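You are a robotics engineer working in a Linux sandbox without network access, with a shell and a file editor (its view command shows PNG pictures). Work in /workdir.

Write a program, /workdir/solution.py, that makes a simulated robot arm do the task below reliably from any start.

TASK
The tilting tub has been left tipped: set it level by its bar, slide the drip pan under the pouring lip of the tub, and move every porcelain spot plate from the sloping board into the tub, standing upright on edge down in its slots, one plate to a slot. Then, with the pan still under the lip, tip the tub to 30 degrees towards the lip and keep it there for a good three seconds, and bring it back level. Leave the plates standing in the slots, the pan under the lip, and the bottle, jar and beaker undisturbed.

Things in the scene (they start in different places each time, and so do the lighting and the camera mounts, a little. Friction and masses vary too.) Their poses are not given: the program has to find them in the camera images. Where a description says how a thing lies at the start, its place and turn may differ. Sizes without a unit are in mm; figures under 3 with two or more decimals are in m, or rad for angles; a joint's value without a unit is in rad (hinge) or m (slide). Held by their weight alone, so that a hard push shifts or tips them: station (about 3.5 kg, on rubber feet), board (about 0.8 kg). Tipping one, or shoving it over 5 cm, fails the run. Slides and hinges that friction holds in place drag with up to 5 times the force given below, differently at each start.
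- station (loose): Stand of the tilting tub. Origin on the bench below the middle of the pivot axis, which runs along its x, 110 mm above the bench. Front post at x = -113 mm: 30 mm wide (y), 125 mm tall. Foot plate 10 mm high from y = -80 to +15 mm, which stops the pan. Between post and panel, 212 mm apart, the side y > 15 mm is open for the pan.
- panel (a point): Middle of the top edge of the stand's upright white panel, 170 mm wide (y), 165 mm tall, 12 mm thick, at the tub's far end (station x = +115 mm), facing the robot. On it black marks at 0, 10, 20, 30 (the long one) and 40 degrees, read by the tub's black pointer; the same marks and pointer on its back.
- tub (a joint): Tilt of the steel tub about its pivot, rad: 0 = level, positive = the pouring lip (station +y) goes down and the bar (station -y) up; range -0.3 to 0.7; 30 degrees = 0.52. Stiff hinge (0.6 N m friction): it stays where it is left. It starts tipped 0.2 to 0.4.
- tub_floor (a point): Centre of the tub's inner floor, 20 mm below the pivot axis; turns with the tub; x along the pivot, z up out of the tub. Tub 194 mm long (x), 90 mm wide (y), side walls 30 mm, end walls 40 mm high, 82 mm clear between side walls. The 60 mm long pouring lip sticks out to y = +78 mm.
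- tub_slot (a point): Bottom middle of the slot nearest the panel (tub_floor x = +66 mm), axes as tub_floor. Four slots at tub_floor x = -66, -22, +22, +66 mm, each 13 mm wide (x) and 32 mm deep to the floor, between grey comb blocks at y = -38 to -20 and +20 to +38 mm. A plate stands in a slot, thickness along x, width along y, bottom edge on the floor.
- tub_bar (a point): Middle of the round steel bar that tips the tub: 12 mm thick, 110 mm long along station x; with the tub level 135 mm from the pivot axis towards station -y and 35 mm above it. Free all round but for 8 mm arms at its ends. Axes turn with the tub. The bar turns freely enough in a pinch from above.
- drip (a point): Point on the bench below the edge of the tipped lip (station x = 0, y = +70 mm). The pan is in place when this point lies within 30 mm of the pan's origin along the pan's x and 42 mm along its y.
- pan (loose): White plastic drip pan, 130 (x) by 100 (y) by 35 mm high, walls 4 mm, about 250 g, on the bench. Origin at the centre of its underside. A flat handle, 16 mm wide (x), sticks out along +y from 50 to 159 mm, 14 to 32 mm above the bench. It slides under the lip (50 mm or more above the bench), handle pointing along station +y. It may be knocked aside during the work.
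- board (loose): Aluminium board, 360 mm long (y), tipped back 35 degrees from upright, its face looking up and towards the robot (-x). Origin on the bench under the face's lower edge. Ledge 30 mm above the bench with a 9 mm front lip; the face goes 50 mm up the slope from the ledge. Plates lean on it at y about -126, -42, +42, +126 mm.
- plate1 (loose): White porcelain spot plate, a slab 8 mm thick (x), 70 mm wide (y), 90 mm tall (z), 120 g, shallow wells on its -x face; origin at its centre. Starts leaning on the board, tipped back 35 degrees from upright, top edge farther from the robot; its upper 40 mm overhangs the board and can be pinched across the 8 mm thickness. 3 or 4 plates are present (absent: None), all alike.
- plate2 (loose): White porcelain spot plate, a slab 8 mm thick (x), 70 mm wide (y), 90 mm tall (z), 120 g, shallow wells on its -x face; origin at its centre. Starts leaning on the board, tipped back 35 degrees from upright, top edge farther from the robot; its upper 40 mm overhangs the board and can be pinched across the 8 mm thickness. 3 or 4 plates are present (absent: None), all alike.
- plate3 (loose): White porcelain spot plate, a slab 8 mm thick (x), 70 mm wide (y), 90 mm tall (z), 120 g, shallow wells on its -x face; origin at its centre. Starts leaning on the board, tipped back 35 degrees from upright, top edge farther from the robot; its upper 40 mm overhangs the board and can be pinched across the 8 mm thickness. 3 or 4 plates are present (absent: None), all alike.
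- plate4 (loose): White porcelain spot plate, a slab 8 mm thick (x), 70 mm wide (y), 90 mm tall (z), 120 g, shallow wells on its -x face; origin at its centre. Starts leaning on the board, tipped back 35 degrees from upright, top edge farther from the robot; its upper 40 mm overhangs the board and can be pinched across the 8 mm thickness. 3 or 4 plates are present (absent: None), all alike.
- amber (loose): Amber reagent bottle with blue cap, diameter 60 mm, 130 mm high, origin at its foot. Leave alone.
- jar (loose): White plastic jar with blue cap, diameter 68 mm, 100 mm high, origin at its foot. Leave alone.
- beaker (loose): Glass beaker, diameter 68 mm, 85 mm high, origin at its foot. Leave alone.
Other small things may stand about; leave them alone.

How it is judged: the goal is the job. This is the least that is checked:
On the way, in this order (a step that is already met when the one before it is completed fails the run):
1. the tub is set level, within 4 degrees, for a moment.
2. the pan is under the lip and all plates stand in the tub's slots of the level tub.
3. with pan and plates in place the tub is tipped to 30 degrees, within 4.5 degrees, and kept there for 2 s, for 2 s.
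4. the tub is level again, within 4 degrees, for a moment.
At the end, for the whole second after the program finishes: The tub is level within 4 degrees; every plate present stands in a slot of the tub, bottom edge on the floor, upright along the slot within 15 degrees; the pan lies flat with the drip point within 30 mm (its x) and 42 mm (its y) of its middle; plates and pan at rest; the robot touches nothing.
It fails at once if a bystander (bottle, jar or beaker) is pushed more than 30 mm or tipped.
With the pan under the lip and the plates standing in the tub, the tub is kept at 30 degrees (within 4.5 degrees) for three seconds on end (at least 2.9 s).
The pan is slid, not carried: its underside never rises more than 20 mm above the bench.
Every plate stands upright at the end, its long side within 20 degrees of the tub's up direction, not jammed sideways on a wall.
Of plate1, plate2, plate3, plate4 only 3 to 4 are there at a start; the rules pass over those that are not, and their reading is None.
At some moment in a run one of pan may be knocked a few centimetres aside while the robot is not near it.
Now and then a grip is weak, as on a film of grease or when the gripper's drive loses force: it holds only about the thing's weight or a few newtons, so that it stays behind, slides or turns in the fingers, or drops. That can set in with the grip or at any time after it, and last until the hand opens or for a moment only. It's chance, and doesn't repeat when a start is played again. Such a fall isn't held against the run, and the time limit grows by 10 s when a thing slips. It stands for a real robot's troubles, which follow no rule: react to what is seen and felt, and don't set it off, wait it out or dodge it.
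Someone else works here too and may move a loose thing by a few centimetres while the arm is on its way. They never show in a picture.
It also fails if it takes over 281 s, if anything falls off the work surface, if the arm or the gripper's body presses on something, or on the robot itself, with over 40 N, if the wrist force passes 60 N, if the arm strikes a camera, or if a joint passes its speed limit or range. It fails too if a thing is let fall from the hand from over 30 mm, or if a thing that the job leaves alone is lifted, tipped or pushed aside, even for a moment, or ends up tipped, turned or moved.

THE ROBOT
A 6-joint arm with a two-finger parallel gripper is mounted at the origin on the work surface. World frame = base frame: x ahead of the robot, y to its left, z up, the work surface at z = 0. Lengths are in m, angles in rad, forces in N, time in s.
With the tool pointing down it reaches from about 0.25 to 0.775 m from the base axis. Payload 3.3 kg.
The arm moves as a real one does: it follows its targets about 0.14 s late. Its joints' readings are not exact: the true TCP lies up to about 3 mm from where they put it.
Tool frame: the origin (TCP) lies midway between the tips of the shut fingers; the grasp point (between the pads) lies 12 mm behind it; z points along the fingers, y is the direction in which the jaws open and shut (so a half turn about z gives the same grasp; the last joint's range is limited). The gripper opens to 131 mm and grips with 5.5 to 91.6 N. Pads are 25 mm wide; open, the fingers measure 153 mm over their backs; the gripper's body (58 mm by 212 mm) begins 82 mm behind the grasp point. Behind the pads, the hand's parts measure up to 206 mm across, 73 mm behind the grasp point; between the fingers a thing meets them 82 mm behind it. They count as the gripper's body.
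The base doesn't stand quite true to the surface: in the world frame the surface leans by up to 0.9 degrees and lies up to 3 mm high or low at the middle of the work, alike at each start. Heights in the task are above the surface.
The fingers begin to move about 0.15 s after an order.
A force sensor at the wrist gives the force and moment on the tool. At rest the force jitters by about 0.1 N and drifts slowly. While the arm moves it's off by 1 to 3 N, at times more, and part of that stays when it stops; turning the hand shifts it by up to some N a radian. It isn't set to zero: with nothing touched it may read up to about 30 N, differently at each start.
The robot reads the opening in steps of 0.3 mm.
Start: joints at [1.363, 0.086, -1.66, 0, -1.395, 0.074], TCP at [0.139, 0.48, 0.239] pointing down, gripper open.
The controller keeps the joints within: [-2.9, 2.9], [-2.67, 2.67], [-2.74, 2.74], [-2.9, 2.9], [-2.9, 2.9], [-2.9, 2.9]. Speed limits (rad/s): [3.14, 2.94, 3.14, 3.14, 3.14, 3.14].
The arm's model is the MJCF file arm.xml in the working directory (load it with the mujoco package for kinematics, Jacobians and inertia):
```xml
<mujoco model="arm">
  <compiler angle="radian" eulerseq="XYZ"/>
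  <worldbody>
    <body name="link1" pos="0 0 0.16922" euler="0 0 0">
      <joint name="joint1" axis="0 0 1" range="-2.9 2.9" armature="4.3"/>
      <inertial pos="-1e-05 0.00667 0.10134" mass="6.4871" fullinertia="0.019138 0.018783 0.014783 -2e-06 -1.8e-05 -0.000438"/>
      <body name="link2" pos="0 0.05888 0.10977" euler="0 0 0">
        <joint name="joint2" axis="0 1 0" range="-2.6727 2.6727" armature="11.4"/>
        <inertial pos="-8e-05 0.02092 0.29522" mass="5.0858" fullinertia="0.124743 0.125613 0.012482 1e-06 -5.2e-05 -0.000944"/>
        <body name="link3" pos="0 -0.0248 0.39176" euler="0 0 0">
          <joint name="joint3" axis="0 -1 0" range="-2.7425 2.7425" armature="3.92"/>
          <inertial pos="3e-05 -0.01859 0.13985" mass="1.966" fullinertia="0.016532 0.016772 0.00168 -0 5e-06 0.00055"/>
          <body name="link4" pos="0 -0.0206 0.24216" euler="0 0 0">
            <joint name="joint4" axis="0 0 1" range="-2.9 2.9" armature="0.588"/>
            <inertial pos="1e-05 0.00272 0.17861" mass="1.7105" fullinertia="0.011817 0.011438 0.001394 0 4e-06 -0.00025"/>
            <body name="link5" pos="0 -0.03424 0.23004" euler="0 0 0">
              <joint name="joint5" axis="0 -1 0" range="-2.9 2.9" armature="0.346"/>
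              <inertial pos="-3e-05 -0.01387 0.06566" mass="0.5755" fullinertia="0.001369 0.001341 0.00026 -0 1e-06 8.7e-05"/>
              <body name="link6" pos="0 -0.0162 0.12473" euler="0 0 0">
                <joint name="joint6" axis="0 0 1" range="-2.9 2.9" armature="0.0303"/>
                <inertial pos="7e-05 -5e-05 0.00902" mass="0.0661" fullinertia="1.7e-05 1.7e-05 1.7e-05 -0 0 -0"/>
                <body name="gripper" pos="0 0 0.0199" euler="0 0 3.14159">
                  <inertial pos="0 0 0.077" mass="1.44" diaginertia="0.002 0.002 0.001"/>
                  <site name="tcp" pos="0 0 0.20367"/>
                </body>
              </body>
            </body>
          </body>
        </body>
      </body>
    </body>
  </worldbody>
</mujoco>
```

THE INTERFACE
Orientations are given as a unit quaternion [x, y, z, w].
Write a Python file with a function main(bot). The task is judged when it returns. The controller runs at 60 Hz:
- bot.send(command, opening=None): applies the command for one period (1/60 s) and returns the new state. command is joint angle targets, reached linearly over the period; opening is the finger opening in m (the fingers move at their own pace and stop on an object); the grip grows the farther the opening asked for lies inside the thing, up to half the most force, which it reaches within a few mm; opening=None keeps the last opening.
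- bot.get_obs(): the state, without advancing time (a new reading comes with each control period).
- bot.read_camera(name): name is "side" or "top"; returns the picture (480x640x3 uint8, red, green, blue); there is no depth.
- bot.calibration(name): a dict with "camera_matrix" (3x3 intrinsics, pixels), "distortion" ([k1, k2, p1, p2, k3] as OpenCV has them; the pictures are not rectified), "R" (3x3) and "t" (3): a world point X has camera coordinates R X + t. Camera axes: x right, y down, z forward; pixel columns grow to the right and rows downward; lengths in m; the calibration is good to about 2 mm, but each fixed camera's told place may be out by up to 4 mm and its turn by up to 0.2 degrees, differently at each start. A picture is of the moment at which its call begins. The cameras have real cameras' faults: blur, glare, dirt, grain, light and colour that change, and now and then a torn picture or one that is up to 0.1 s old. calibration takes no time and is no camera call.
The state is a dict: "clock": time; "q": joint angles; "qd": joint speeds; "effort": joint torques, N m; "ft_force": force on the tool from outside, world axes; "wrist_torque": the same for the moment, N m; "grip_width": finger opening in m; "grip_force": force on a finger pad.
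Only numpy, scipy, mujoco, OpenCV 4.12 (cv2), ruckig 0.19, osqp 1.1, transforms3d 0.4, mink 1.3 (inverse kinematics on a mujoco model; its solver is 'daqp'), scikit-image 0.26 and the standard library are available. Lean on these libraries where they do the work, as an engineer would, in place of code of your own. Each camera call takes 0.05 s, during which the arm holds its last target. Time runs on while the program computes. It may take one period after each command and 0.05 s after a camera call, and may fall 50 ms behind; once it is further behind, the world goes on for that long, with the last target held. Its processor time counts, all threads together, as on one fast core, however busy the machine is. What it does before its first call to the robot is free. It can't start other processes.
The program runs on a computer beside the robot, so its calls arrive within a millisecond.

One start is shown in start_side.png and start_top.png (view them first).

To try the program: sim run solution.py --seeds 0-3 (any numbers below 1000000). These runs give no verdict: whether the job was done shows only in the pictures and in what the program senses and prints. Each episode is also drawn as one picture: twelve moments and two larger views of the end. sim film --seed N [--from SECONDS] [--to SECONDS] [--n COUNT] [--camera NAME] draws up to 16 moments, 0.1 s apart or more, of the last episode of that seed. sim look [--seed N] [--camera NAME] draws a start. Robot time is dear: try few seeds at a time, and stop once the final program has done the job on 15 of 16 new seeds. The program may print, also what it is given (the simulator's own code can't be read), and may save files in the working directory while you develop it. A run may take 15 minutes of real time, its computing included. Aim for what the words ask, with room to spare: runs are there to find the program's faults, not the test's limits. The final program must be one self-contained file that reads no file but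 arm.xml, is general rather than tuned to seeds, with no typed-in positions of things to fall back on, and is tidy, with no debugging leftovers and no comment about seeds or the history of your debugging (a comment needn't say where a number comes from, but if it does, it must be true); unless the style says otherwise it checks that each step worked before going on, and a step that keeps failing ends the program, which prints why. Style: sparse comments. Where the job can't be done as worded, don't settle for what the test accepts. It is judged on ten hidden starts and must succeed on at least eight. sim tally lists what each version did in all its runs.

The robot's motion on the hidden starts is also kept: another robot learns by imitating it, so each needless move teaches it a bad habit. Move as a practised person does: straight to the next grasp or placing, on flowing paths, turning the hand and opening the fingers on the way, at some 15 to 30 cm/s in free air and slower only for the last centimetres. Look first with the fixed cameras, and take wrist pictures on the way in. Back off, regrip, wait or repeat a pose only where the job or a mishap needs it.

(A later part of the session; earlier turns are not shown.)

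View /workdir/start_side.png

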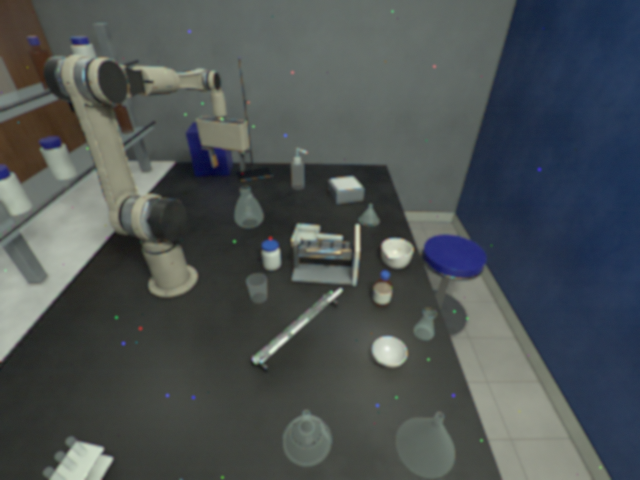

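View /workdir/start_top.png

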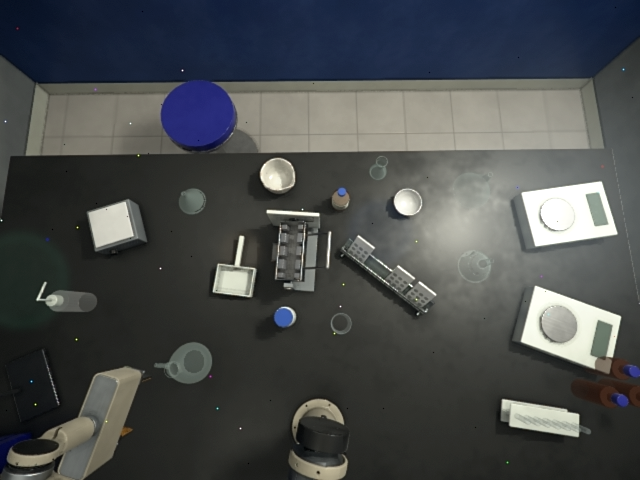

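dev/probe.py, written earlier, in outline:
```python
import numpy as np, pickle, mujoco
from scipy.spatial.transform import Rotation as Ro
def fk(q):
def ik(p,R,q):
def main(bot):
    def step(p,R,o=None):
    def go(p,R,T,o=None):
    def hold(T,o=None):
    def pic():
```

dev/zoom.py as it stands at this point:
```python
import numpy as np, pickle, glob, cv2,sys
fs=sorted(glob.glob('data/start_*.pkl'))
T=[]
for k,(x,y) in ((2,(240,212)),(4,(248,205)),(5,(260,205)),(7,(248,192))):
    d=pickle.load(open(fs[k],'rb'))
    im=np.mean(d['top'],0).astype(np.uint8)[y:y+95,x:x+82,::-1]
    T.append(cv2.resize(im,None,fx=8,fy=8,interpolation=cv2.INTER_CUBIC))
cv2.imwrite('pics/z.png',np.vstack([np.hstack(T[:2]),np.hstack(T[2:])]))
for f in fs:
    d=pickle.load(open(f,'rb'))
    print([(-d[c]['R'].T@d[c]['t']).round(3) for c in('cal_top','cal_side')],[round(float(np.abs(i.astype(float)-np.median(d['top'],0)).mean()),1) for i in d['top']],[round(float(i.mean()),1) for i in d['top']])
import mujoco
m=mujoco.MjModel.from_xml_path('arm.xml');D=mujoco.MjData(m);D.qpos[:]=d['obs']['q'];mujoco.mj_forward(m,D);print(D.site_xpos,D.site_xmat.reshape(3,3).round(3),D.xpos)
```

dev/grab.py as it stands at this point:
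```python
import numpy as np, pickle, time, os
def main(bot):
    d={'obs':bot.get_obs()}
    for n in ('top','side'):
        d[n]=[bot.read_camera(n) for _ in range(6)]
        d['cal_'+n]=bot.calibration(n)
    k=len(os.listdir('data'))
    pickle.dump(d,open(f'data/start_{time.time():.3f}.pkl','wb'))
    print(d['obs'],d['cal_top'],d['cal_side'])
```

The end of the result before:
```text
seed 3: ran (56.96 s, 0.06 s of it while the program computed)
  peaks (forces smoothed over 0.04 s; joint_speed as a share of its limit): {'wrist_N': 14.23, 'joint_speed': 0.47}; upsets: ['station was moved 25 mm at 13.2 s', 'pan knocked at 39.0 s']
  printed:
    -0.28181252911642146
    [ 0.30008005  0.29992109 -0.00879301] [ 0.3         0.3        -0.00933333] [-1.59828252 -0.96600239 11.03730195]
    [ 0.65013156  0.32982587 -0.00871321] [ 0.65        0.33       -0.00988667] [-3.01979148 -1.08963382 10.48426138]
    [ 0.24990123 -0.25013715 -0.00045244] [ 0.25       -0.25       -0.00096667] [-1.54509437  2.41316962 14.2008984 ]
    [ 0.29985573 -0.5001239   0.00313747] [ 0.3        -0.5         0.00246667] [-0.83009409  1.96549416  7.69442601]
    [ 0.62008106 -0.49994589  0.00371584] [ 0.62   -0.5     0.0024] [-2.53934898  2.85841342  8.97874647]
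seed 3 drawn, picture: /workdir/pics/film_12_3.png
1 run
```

```bash
cd /workdir; python -c "import matplotlib; print(matplotlib.__version__)"; cat > dev/a.py <<'E'
import pickle,numpy as np,cv2,sys
sys.path.insert(0,'dev')
from probe import fk
np.set_printoptions(precision=3,suppress=True,linewidth=200)
L,I,ct,cs=pickle.load(open('data/probe.pkl','rb'))
P=np.array([[.3,.3,-.00875],[.65,.33,-.00865],[.25,-.25,-.0004],[.3,-.5,.00315],[.62,-.5,.00375]])
A=np.c_[np.ones(5),P[:,:2]];c=np.linalg.lstsq(A,P[:,2])[0];print(c*1000,(A@c-P[:,2])*1000)
print([round(l['grip_width']*1000,1) for l in L[:110:3]]);print([round(l['grip_force'],1) for l in L[:110:3]])
for l in L[100:900:12]: print(round(l['clock'],2),fk(l['cmd'])[0]*1000,(fk(l['q'])[0]-fk(l['cmd'])[0])*1000,l['ft_force'],l['wrist_torque'])
k=[i for i,l in enumerate(L) if l['ft_force'][2]-L[0]['ft_force'][2]>8][0]
for l in L[k-12:k+25]: print(round(l['clock'],2),fk(l['cmd'])[0]*1000,fk(l['q'])[0]*1000,l['ft_force'],l['wrist_torque'])
cv2.imwrite('pics/z.png',np.vstack([np.hstack([I[i][1][:,:,::-1] for i in (1,2,3)]),np.hstack([I[i][1][:,:,::-1] for i in (4,7,8)])]))
cv2.imwrite('pics/z2.png',np.hstack([cv2.resize(I[i][2][150:430,150:380,::-1],None,fx=3.5,fy=3.5,interpolation=cv2.INTER_CUBIC) for i in (7,8)]))
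E
python dev/a.py
```

View /workdir/pics/z.png

View /workdir/pics/z2.png

```text
[ -4.644   1.434 -14.967] [ 0.046 -0.001 -0.144  0.12  -0.021]
[131.1, 131.1, 131.1, 130.3, 123.2, 113.2, 102.0, 90.5, 78.8, 67.3, 55.6, 43.9, 32.1, 20.4, 8.9, 3.1, 1.0, 0.5, 0.5, 0.5, 0.5, 0.5, 0.5, 0.5, 0.5, 0.5, 0.5, 0.5, 0.5, 0.5, 0.5, 0.5, 0.5, 0.5, 0.5, 0.5, 0.5]
[0.0, 0.0, 0.0, 0.0, 0.0, 0.0, 0.0, 0.0, 0.0, 0.0, 0.0, 0.0, 0.0, 0.0, 0.0, 0.0, 0.0, 0.0, 0.0, 0.0, 0.0, 0.0, 0.0, 0.0, 0.0, 0.0, 0.0, 0.0, 0.0, 0.0, 0.0, 0.0, 0.0, 0.0, 0.0, 0.0, 0.0]
1.78 [138.949 480.057 238.077] [-0.001 -0.002 -0.001] [2.273 0.008 0.207] [-0.003 -0.03  -0.018]
1.98 [139.007 479.992 238.064] [-0.059  0.062  0.016] [ 2.163 -0.001  0.123] [ 0.006 -0.024 -0.017]
2.18 [142.116 476.515 237.328] [-3.123  3.528  0.793] [ 1.788  0.066 -0.219] [ 0.012  0.017 -0.012]
2.38 [153.221 464.101 234.703] [-8.803  9.936  2.83 ] [1.449 0.735 0.708] [ 0.027  0.008 -0.017]
2.58 [173.421 441.517 229.927] [-14.334  15.949   3.535] [ 2.131  0.123 -0.716] [ 0.036  0.009 -0.02 ]
2.78 [200.643 411.082 223.491] [-18.606  20.868   4.635] [ 2.    -0.447  0.091] [ 0.032 -0.014 -0.021]
2.98 [230.85  377.31  216.349] [-20.44   22.877   5.194] [ 2.148  0.164 -0.205] [-0.002 -0.025 -0.01 ]
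3.18 [259.247 345.562 209.635] [-19.055  21.145   4.905] [ 1.838  0.077 -0.387] [-0.01  -0.044 -0.017]
3.38 [281.495 320.689 204.375] [-14.733  16.063   3.847] [ 1.872 -0.852 -0.103] [-0.026 -0.042 -0.006]
3.58 [294.915 305.686 201.202] [-8.651  9.041  2.325] [ 1.906 -0.283  0.129] [-0.04  -0.058 -0.01 ]
3.78 [299.7   300.335 200.071] [-2.905  3.068  0.835] [ 2.691 -0.304  0.28 ] [-0.028 -0.054 -0.025]
3.98 [300.    300.    199.832] [-0.344  0.399  0.37 ] [ 2.233 -0.091  0.092] [-0.003 -0.036 -0.014]
4.18 [300.    300.    191.366] [0.056 0.547 7.627] [2.378 0.208 0.162] [-0.002 -0.031 -0.019]
4.38 [300.    300.    163.742] [ 0.547  0.944 22.145] [ 1.923 -0.338  1.112] [-0.009 -0.016 -0.013]
4.58 [300.    300.    119.562] [ 0.378  0.623 31.8  ] [2.46  0.279 1.096] [-0.008 -0.024 -0.016]
4.78 [300.    300.     70.171] [ 0.295  0.52  34.637] [ 2.128 -0.663  0.011] [ 0.006 -0.034 -0.016]
4.98 [300.    300.     29.299] [-0.114  0.024 27.732] [ 2.045  0.11  -0.643] [ 0.005 -0.019 -0.016]
5.18 [300.    300.      6.703] [-0.622 -0.586 14.375] [ 1.944 -0.497 -0.547] [ 0.001 -0.029 -0.017]
5.38 [300.    300.      1.803] [-0.493 -0.435  2.772] [ 2.561 -0.082 -0.348] [ 0.004 -0.03  -0.018]
5.58 [300.  300.    1.8] [0.182 0.366 0.76 ] [ 2.327 -0.01   0.085] [ 0.006 -0.032 -0.012]
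5.78 [300.  300.    1.8] [0.232 0.424 0.586] [ 2.321 -0.182  0.071] [ 0.004 -0.024 -0.017]
5.98 [300.  300.    1.8] [0.195 0.095 0.172] [2.218 0.011 0.133] [-0.002 -0.037 -0.023]
6.18 [300.    300.      1.067] [ 0.081 -0.073  0.529] [ 2.35  -0.133  0.2  ] [ 0.001 -0.02  -0.018]
6.38 [300.    300.      0.267] [ 0.015 -0.152  0.481] [2.311 0.012 0.104] [ 0.008 -0.027 -0.019]
6.58 [300.    300.     -0.533] [ 0.056 -0.098  0.519] [2.192 0.079 0.246] [ 0.016 -0.033 -0.014]
6.78 [300.    300.     -1.333] [ 0.068 -0.09   0.532] [2.33  0.004 0.22 ] [ 0.006 -0.029 -0.013]
6.98 [300.    300.     -2.133] [ 0.075 -0.082  0.542] [2.17  0.137 0.113] [-0.007 -0.028 -0.017]
7.18 [300.    300.     -2.933] [ 0.077 -0.076  0.544] [ 2.176 -0.045  0.065] [-0.001 -0.021 -0.018]
7.38 [300.    300.     -3.733] [ 0.074 -0.084  0.539] [ 2.107 -0.08   0.081] [ 0.002 -0.029 -0.02 ]
7.58 [300.    300.     -4.533] [ 0.076 -0.08   0.541] [ 2.213 -0.19   0.018] [-0.003 -0.028 -0.013]
7.78 [300.    300.     -5.333] [ 0.078 -0.078  0.544] [ 2.145 -0.233  0.078] [-0.003 -0.027 -0.011]
7.98 [300.    300.     -6.133] [ 0.076 -0.08   0.542] [ 2.069 -0.116  0.1  ] [ 0.001 -0.025 -0.018]
8.18 [300.    300.     -6.933] [ 0.075 -0.081  0.54 ] [ 2.173 -0.326  0.112] [-0.    -0.032 -0.023]
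8.38 [300.    300.     -7.733] [ 0.076 -0.081  0.54 ] [ 2.075 -0.248  0.234] [-0.007 -0.032 -0.02 ]
8.58 [300.    300.     -8.533] [ 0.078 -0.081  0.541] [ 2.224 -0.078  0.017] [-0.004 -0.028 -0.02 ]
8.78 [300.    300.     -9.333] [ 0.085 -0.076  0.59 ] [ 1.442 -0.308  5.404] [-0.128  0.143 -0.028]
8.98 [300.    300.     -9.333] [ 0.083 -0.079  0.543] [ 0.498 -1.023 11.059] [-0.294  0.371 -0.037]
9.18 [300.    300.     -9.333] [ 0.084 -0.076  0.544] [ 0.459 -1.034 10.972] [-0.31   0.375 -0.028]
9.48 [300.    300.     -8.677] [ 0.086 -0.076 -0.111] [ 0.389 -0.996 11.145] [-0.299  0.374 -0.018]
9.68 [300.   300.    10.07] [ -0.305  -0.534 -17.79 ] [ 2.678  0.35  -0.78 ] [ 0.057 -0.076 -0.018]
9.88 [300.    300.     60.195] [ -3.101  -3.86  -41.064] [ 2.755 -0.49  -0.877] [ 0.005 -0.038 -0.017]
10.08 [300.    300.    125.255] [ -1.768  -2.26  -49.244] [ 2.808  0.718 -0.835] [ 0.005 -0.031 -0.016]
10.28 [300.    300.    177.546] [ -0.585  -0.848 -38.155] [ 2.452 -1.418  1.141] [ 0.013 -0.023 -0.016]
10.48 [300.    300.    198.891] [ -0.055  -0.219 -16.016] [ 1.561 -0.023  0.89 ] [-0.007 -0.033 -0.012]
10.68 [300.244 300.021 200.   ] [-0.488 -0.458 -3.184] [ 2.066 -0.168  0.098] [ 0.    -0.025 -0.017]
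10.88 [308.142 300.698 200.   ] [-7.369 -0.343 -0.465] [ 1.536  0.059 -0.423] [ 0.01   0.038 -0.014]
11.08 [333.943 302.909 200.   ] [-19.471  -0.957   1.699] [ 1.308  0.404 -0.569] [-0.005  0.047 -0.016]
11.28 [379.362 306.802 200.   ] [-32.64   -2.691   0.658] [ 1.041 -0.201 -0.515] [-0.023  0.035 -0.012]
11.48 [439.439 311.952 200.   ] [-41.891  -2.906   0.803] [ 0.706  0.274 -0.51 ] [-0.003  0.019 -0.017]
11.68 [505.159 317.585 200.   ] [-45.225  -3.216   0.721] [2.241 0.078 0.082] [ 0.001 -0.016 -0.015]
11.88 [566.086 322.807 200.   ] [-41.119  -3.044   0.373] [4.046 0.162 0.435] [ 0.007 -0.056 -0.02 ]
12.08 [612.99  326.828 200.   ] [-30.695  -2.416  -0.228] [ 2.49   0.134 -0.049] [ 0.005 -0.086 -0.018]
12.28 [640.469 329.183 200.   ] [-16.892  -1.507  -0.992] [2.261 0.249 0.942] [ 0.006 -0.086 -0.014]
12.48 [649.585 329.964 200.   ] [-4.423 -0.613 -1.57 ] [ 2.954 -0.082 -0.074] [ 0.01  -0.081 -0.016]
12.68 [650.    330.    199.677] [-0.242 -0.222 -0.406] [ 2.306  0.159 -0.11 ] [ 0.01  -0.029 -0.012]
12.88 [650.    330.    189.821] [-0.217 -0.212  9.708] [ 2.14  -0.103  0.35 ] [-0.    -0.009 -0.015]
13.08 [650.    330.    160.493] [ 0.768  0.352 23.699] [ 2.123 -0.361  1.047] [-0.004 -0.017 -0.018]
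13.28 [650.    330.    115.275] [ 0.041 -0.064 31.973] [ 1.766 -1.116  0.842] [-0.005 -0.024 -0.014]
13.48 [650.    330.     65.978] [-0.139 -0.166 34.027] [ 3.024 -0.06   0.024] [ 0.007 -0.029 -0.016]
13.68 [650.    330.     26.273] [-0.661 -0.468 26.165] [ 2.228 -0.272 -0.421] [ 0.008 -0.028 -0.009]
13.88 [650.    330.      5.317] [-0.834 -0.57  12.544] [ 1.873 -0.794 -0.585] [-0.004 -0.03  -0.016]
14.08 [650.   330.     1.38] [-0.264 -0.243  2.122] [ 1.628  0.131 -0.331] [ 0.005 -0.025 -0.014]
14.28 [650.   330.     1.38] [0.362 0.114 0.858] [2.293 0.056 0.096] [ 0.003 -0.029 -0.014]
14.48 [650.   330.     1.38] [0.406 0.139 0.779] [ 2.233  0.022 -0.066] [-0.001 -0.036 -0.017]
14.68 [650.   330.     1.38] [ 0.009 -0.086  0.057] [ 2.032  0.019 -0.003] [ 0.003 -0.022 -0.022]
14.88 [650.   330.     0.58] [ 0.052 -0.065  0.546] [1.888 0.108 0.141] [ 0.001 -0.026 -0.016]
15.08 [650.   330.    -0.22] [ 0.134 -0.158  0.564] [ 1.939 -0.169  0.07 ] [-0.    -0.017 -0.009]
8.62 [300.    300.     -8.667] [300.076 299.919  -8.126] [ 2.087  0.009 -0.086] [-0.009 -0.029 -0.017]
8.63 [300.    300.     -8.733] [300.075 299.918  -8.194] [ 2.161  0.041 -0.164] [-0.004 -0.025 -0.011]
8.65 [300.  300.   -8.8] [300.076 299.919  -8.259] [ 2.214 -0.003  0.074] [-0.003 -0.02  -0.023]
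8.67 [300.    300.     -8.867] [300.074 299.917  -8.327] [ 2.156 -0.074  0.079] [ 0.004 -0.023 -0.009]
8.68 [300.    300.     -8.933] [300.078 299.917  -8.394] [2.192 0.017 0.039] [ 0.006 -0.02  -0.018]
8.7 [300. 300.  -9.] [300.076 299.918  -8.459] [ 2.141 -0.051 -0.057] [ 0.002 -0.024 -0.016]
8.72 [300.    300.     -9.067] [300.076 299.914  -8.53 ] [ 2.037 -0.009 -0.085] [ 0.001 -0.024 -0.021]
8.73 [300.    300.     -9.133] [300.076 299.918  -8.592] [ 2.134 -0.028 -0.089] [ 0.011 -0.027 -0.008]
8.75 [300.  300.   -9.2] [300.076 299.919  -8.66 ] [ 2.148 -0.033  0.206] [-0.002 -0.01  -0.014]
8.77 [300.    300.     -9.267] [300.078 299.916  -8.714] [ 1.837 -0.145  2.298] [-0.063  0.039 -0.003]
8.78 [300.    300.     -9.333] [300.085 299.924  -8.743] [ 1.442 -0.308  5.404] [-0.128  0.143 -0.028]
8.8 [300.    300.     -9.333] [300.08  299.918  -8.767] [ 1.345 -0.186  7.752] [-0.125  0.179 -0.022]
8.82 [300.    300.     -9.333] [300.077 299.914  -8.777] [ 1.368 -0.168  9.191] [-0.111  0.187 -0.018]
8.83 [300.    300.     -9.333] [300.08  299.918  -8.781] [ 1.184 -0.171 10.234] [-0.091  0.2   -0.018]
8.85 [300.    300.     -9.333] [300.079 299.913  -8.786] [ 1.265 -0.213 10.287] [-0.102  0.202 -0.017]
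8.87 [300.    300.     -9.333] [300.08  299.915  -8.785] [ 1.057 -0.332 10.288] [-0.141  0.235 -0.016]
8.88 [300.    300.     -9.333] [300.084 299.923  -8.789] [ 0.479 -1.006 10.947] [-0.295  0.351 -0.03 ]
8.9 [300.    300.     -9.333] [300.089 299.926  -8.786] [ 0.46  -0.978 11.005] [-0.302  0.376 -0.019]
8.92 [300.    300.     -9.333] [300.089 299.922  -8.787] [ 0.44  -0.985 11.063] [-0.307  0.384 -0.025]
8.93 [300.    300.     -9.333] [300.085 299.925  -8.788] [ 0.469 -0.951 11.12 ] [-0.294  0.378 -0.026]
8.95 [300.    300.     -9.333] [300.082 299.92   -8.789] [ 0.349 -1.002 11.163] [-0.301  0.367 -0.032]
8.97 [300.    300.     -9.333] [300.087 299.923  -8.788] [ 0.478 -1.05  11.047] [-0.31   0.368 -0.033]
8.98 [300.    300.     -9.333] [300.083 299.921  -8.791] [ 0.498 -1.023 11.059] [-0.294  0.371 -0.037]
9.0 [300.    300.     -9.333] [300.085 299.924  -8.787] [ 0.573 -1.021 11.018] [-0.302  0.376 -0.033]
9.02 [300.    300.     -9.333] [300.083 299.922  -8.789] [ 0.466 -1.045 10.996] [-0.305  0.379 -0.021]
9.03 [300.    300.     -9.333] [300.082 299.923  -8.789] [ 0.446 -0.924 10.954] [-0.302  0.38  -0.022]
9.05 [300.    300.     -9.333] [300.086 299.925  -8.788] [ 0.394 -0.897 11.016] [-0.3    0.38  -0.033]
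9.07 [300.    300.     -9.333] [300.088 299.924  -8.785] [ 0.481 -0.888 11.007] [-0.311  0.381 -0.03 ]
9.08 [300.    300.     -9.333] [300.082 299.92   -8.792] [ 0.5   -0.942 11.029] [-0.305  0.372 -0.031]
9.1 [300.    300.     -9.333] [300.089 299.926  -8.785] [ 0.515 -0.945 11.056] [-0.303  0.373 -0.029]
9.12 [300.    300.     -9.333] [300.089 299.921  -8.788] [ 0.514 -1.024 11.   ] [-0.308  0.372 -0.028]
9.13 [300.    300.     -9.333] [300.085 299.924  -8.787] [ 0.537 -1.003 10.969] [-0.309  0.378 -0.03 ]
9.15 [300.    300.     -9.333] [300.089 299.922  -8.787] [ 0.445 -1.044 11.083] [-0.305  0.38  -0.022]
9.17 [300.    300.     -9.333] [300.087 299.925  -8.787] [ 0.482 -0.967 11.096] [-0.304  0.382 -0.031]
9.18 [300.    300.     -9.333] [300.084 299.924  -8.789] [ 0.459 -1.034 10.972] [-0.31   0.375 -0.028]
9.2 [300.    300.     -9.333] [300.081 299.921  -8.79 ] [ 0.479 -1.038 10.943] [-0.305  0.375 -0.028]
9.22 [300.    300.     -9.333] [300.083 299.923  -8.788] [ 0.394 -0.946 11.052] [-0.304  0.377 -0.035]
Traceback (most recent call last):
  File "<string>", line 1, in <module>
    import matplotlib; print(matplotlib.__version__)
    ^^^^^^^^^^^^^^^^^
ModuleNotFoundError: No module named 'matplotlib'
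```

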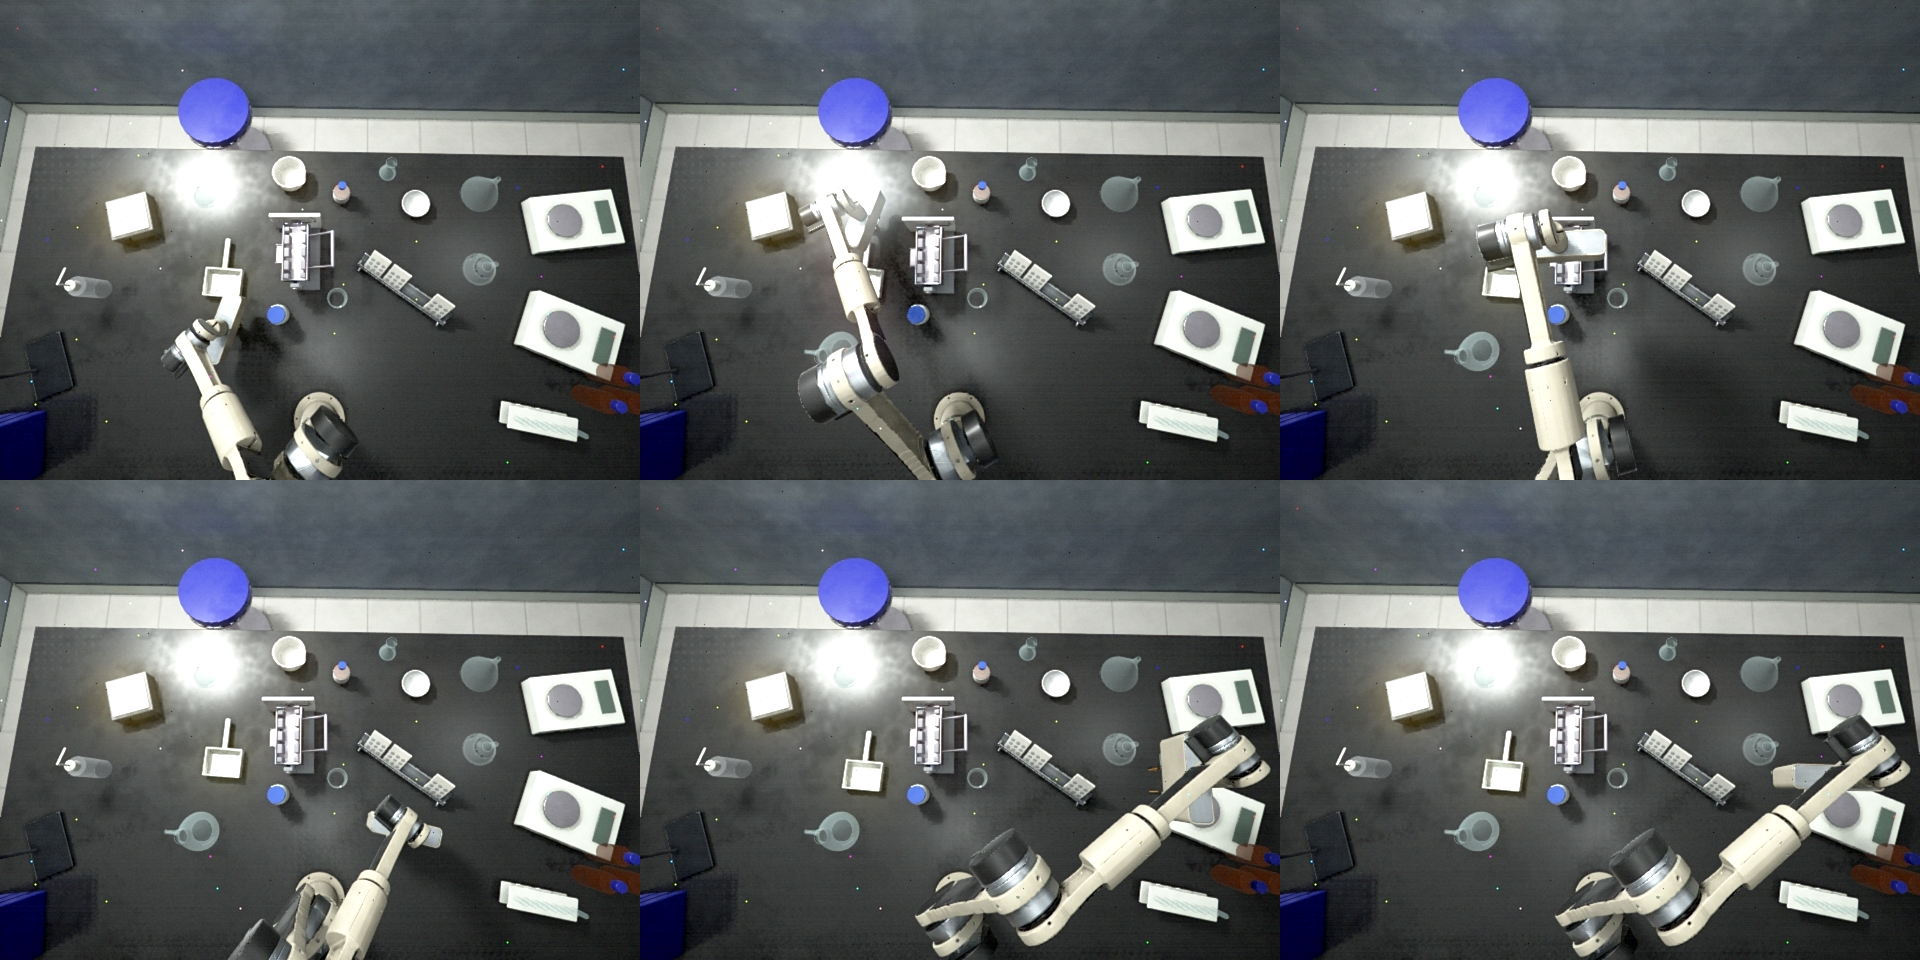

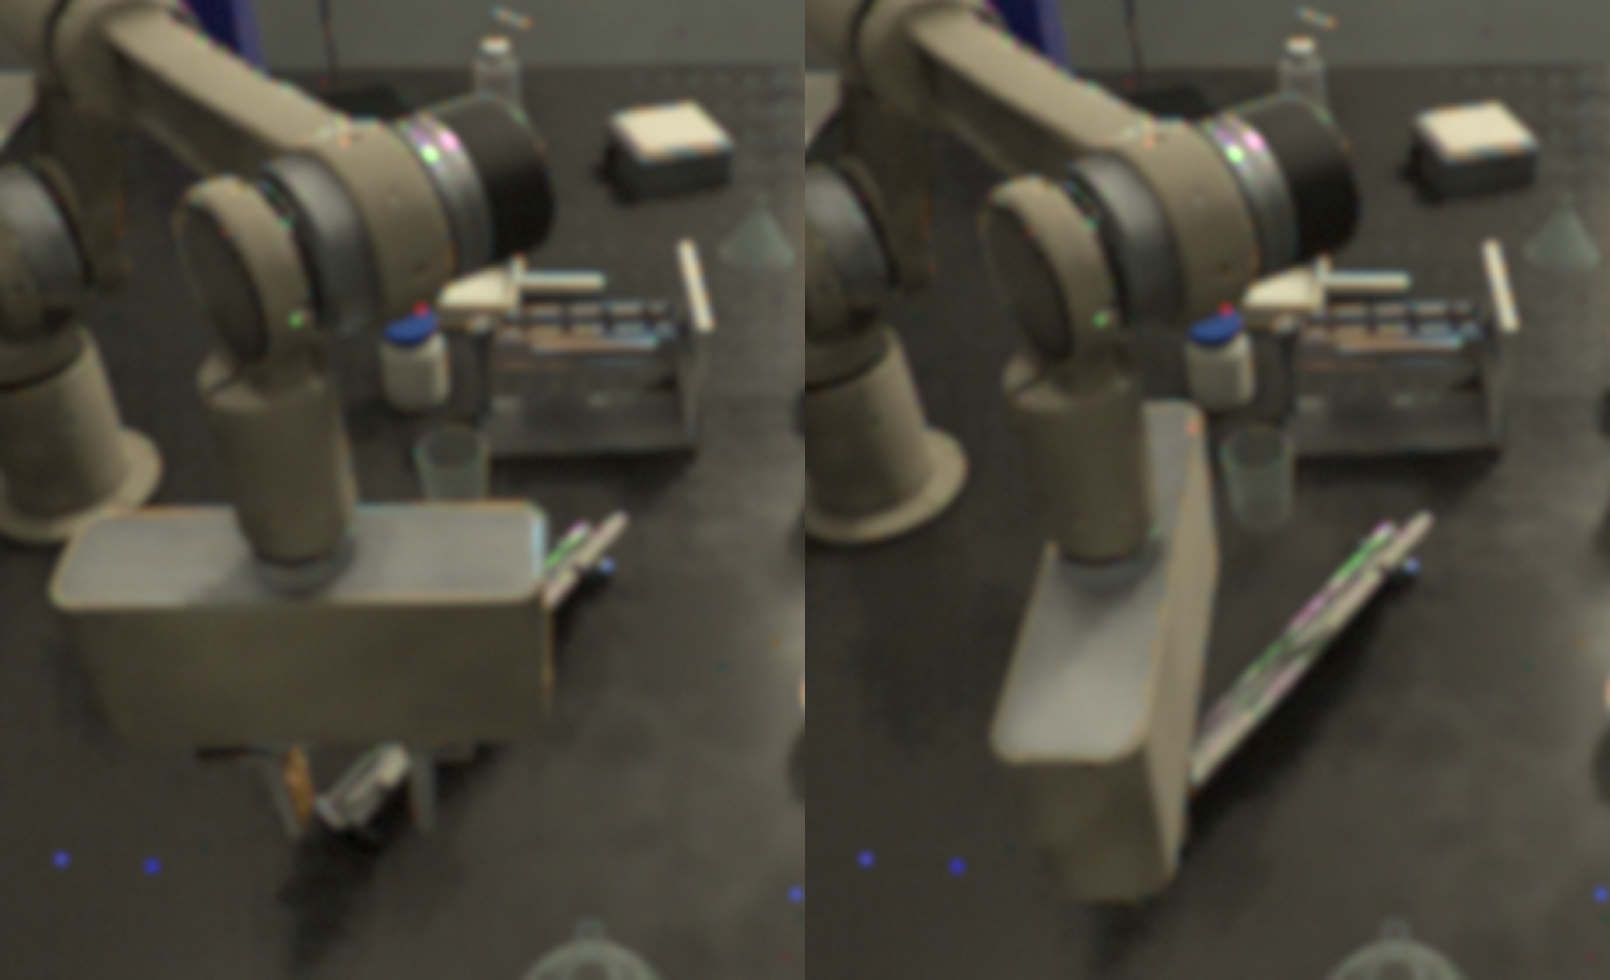

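```bash
cd /workdir; cat > dev/zoom.py <<'E'
import numpy as np, pickle, glob, cv2,sys
fs=sorted(glob.glob('data/start_*.pkl'))
T=[]
for k,(x,y) in ((2,(352,230)),(4,(332,212)),(5,(350,240)),(7,(345,225))):
    d=pickle.load(open(fs[k],'rb'))
    im=np.mean(d['top'],0).astype(np.uint8)[y:y+95,x:x+110,::-1]
    T.append(cv2.resize(im,None,fx=8,fy=8,interpolation=cv2.INTER_CUBIC))
cv2.imwrite('pics/z.png',np.vstack([np.hstack(T[:2]),np.hstack(T[2:])]))
E
python dev/zoom.py
cat > dev/grab.py <<'E'
import numpy as np, pickle, time, os
def main(bot):
    d={'obs':bot.get_obs()}
    for n in ('top','side'):
        d[n]=[bot.read_camera(n) for _ in range(6 if n=='top' else 2)]
        d['cal_'+n]=bot.calibration(n)
    pickle.dump(d,open(f'data/start_{time.time():.3f}.pkl','wb'))
E
sim run dev/grab.py --seeds 10-23 | grep -c ran
```

View /workdir/pics/z.png

```text
14
```

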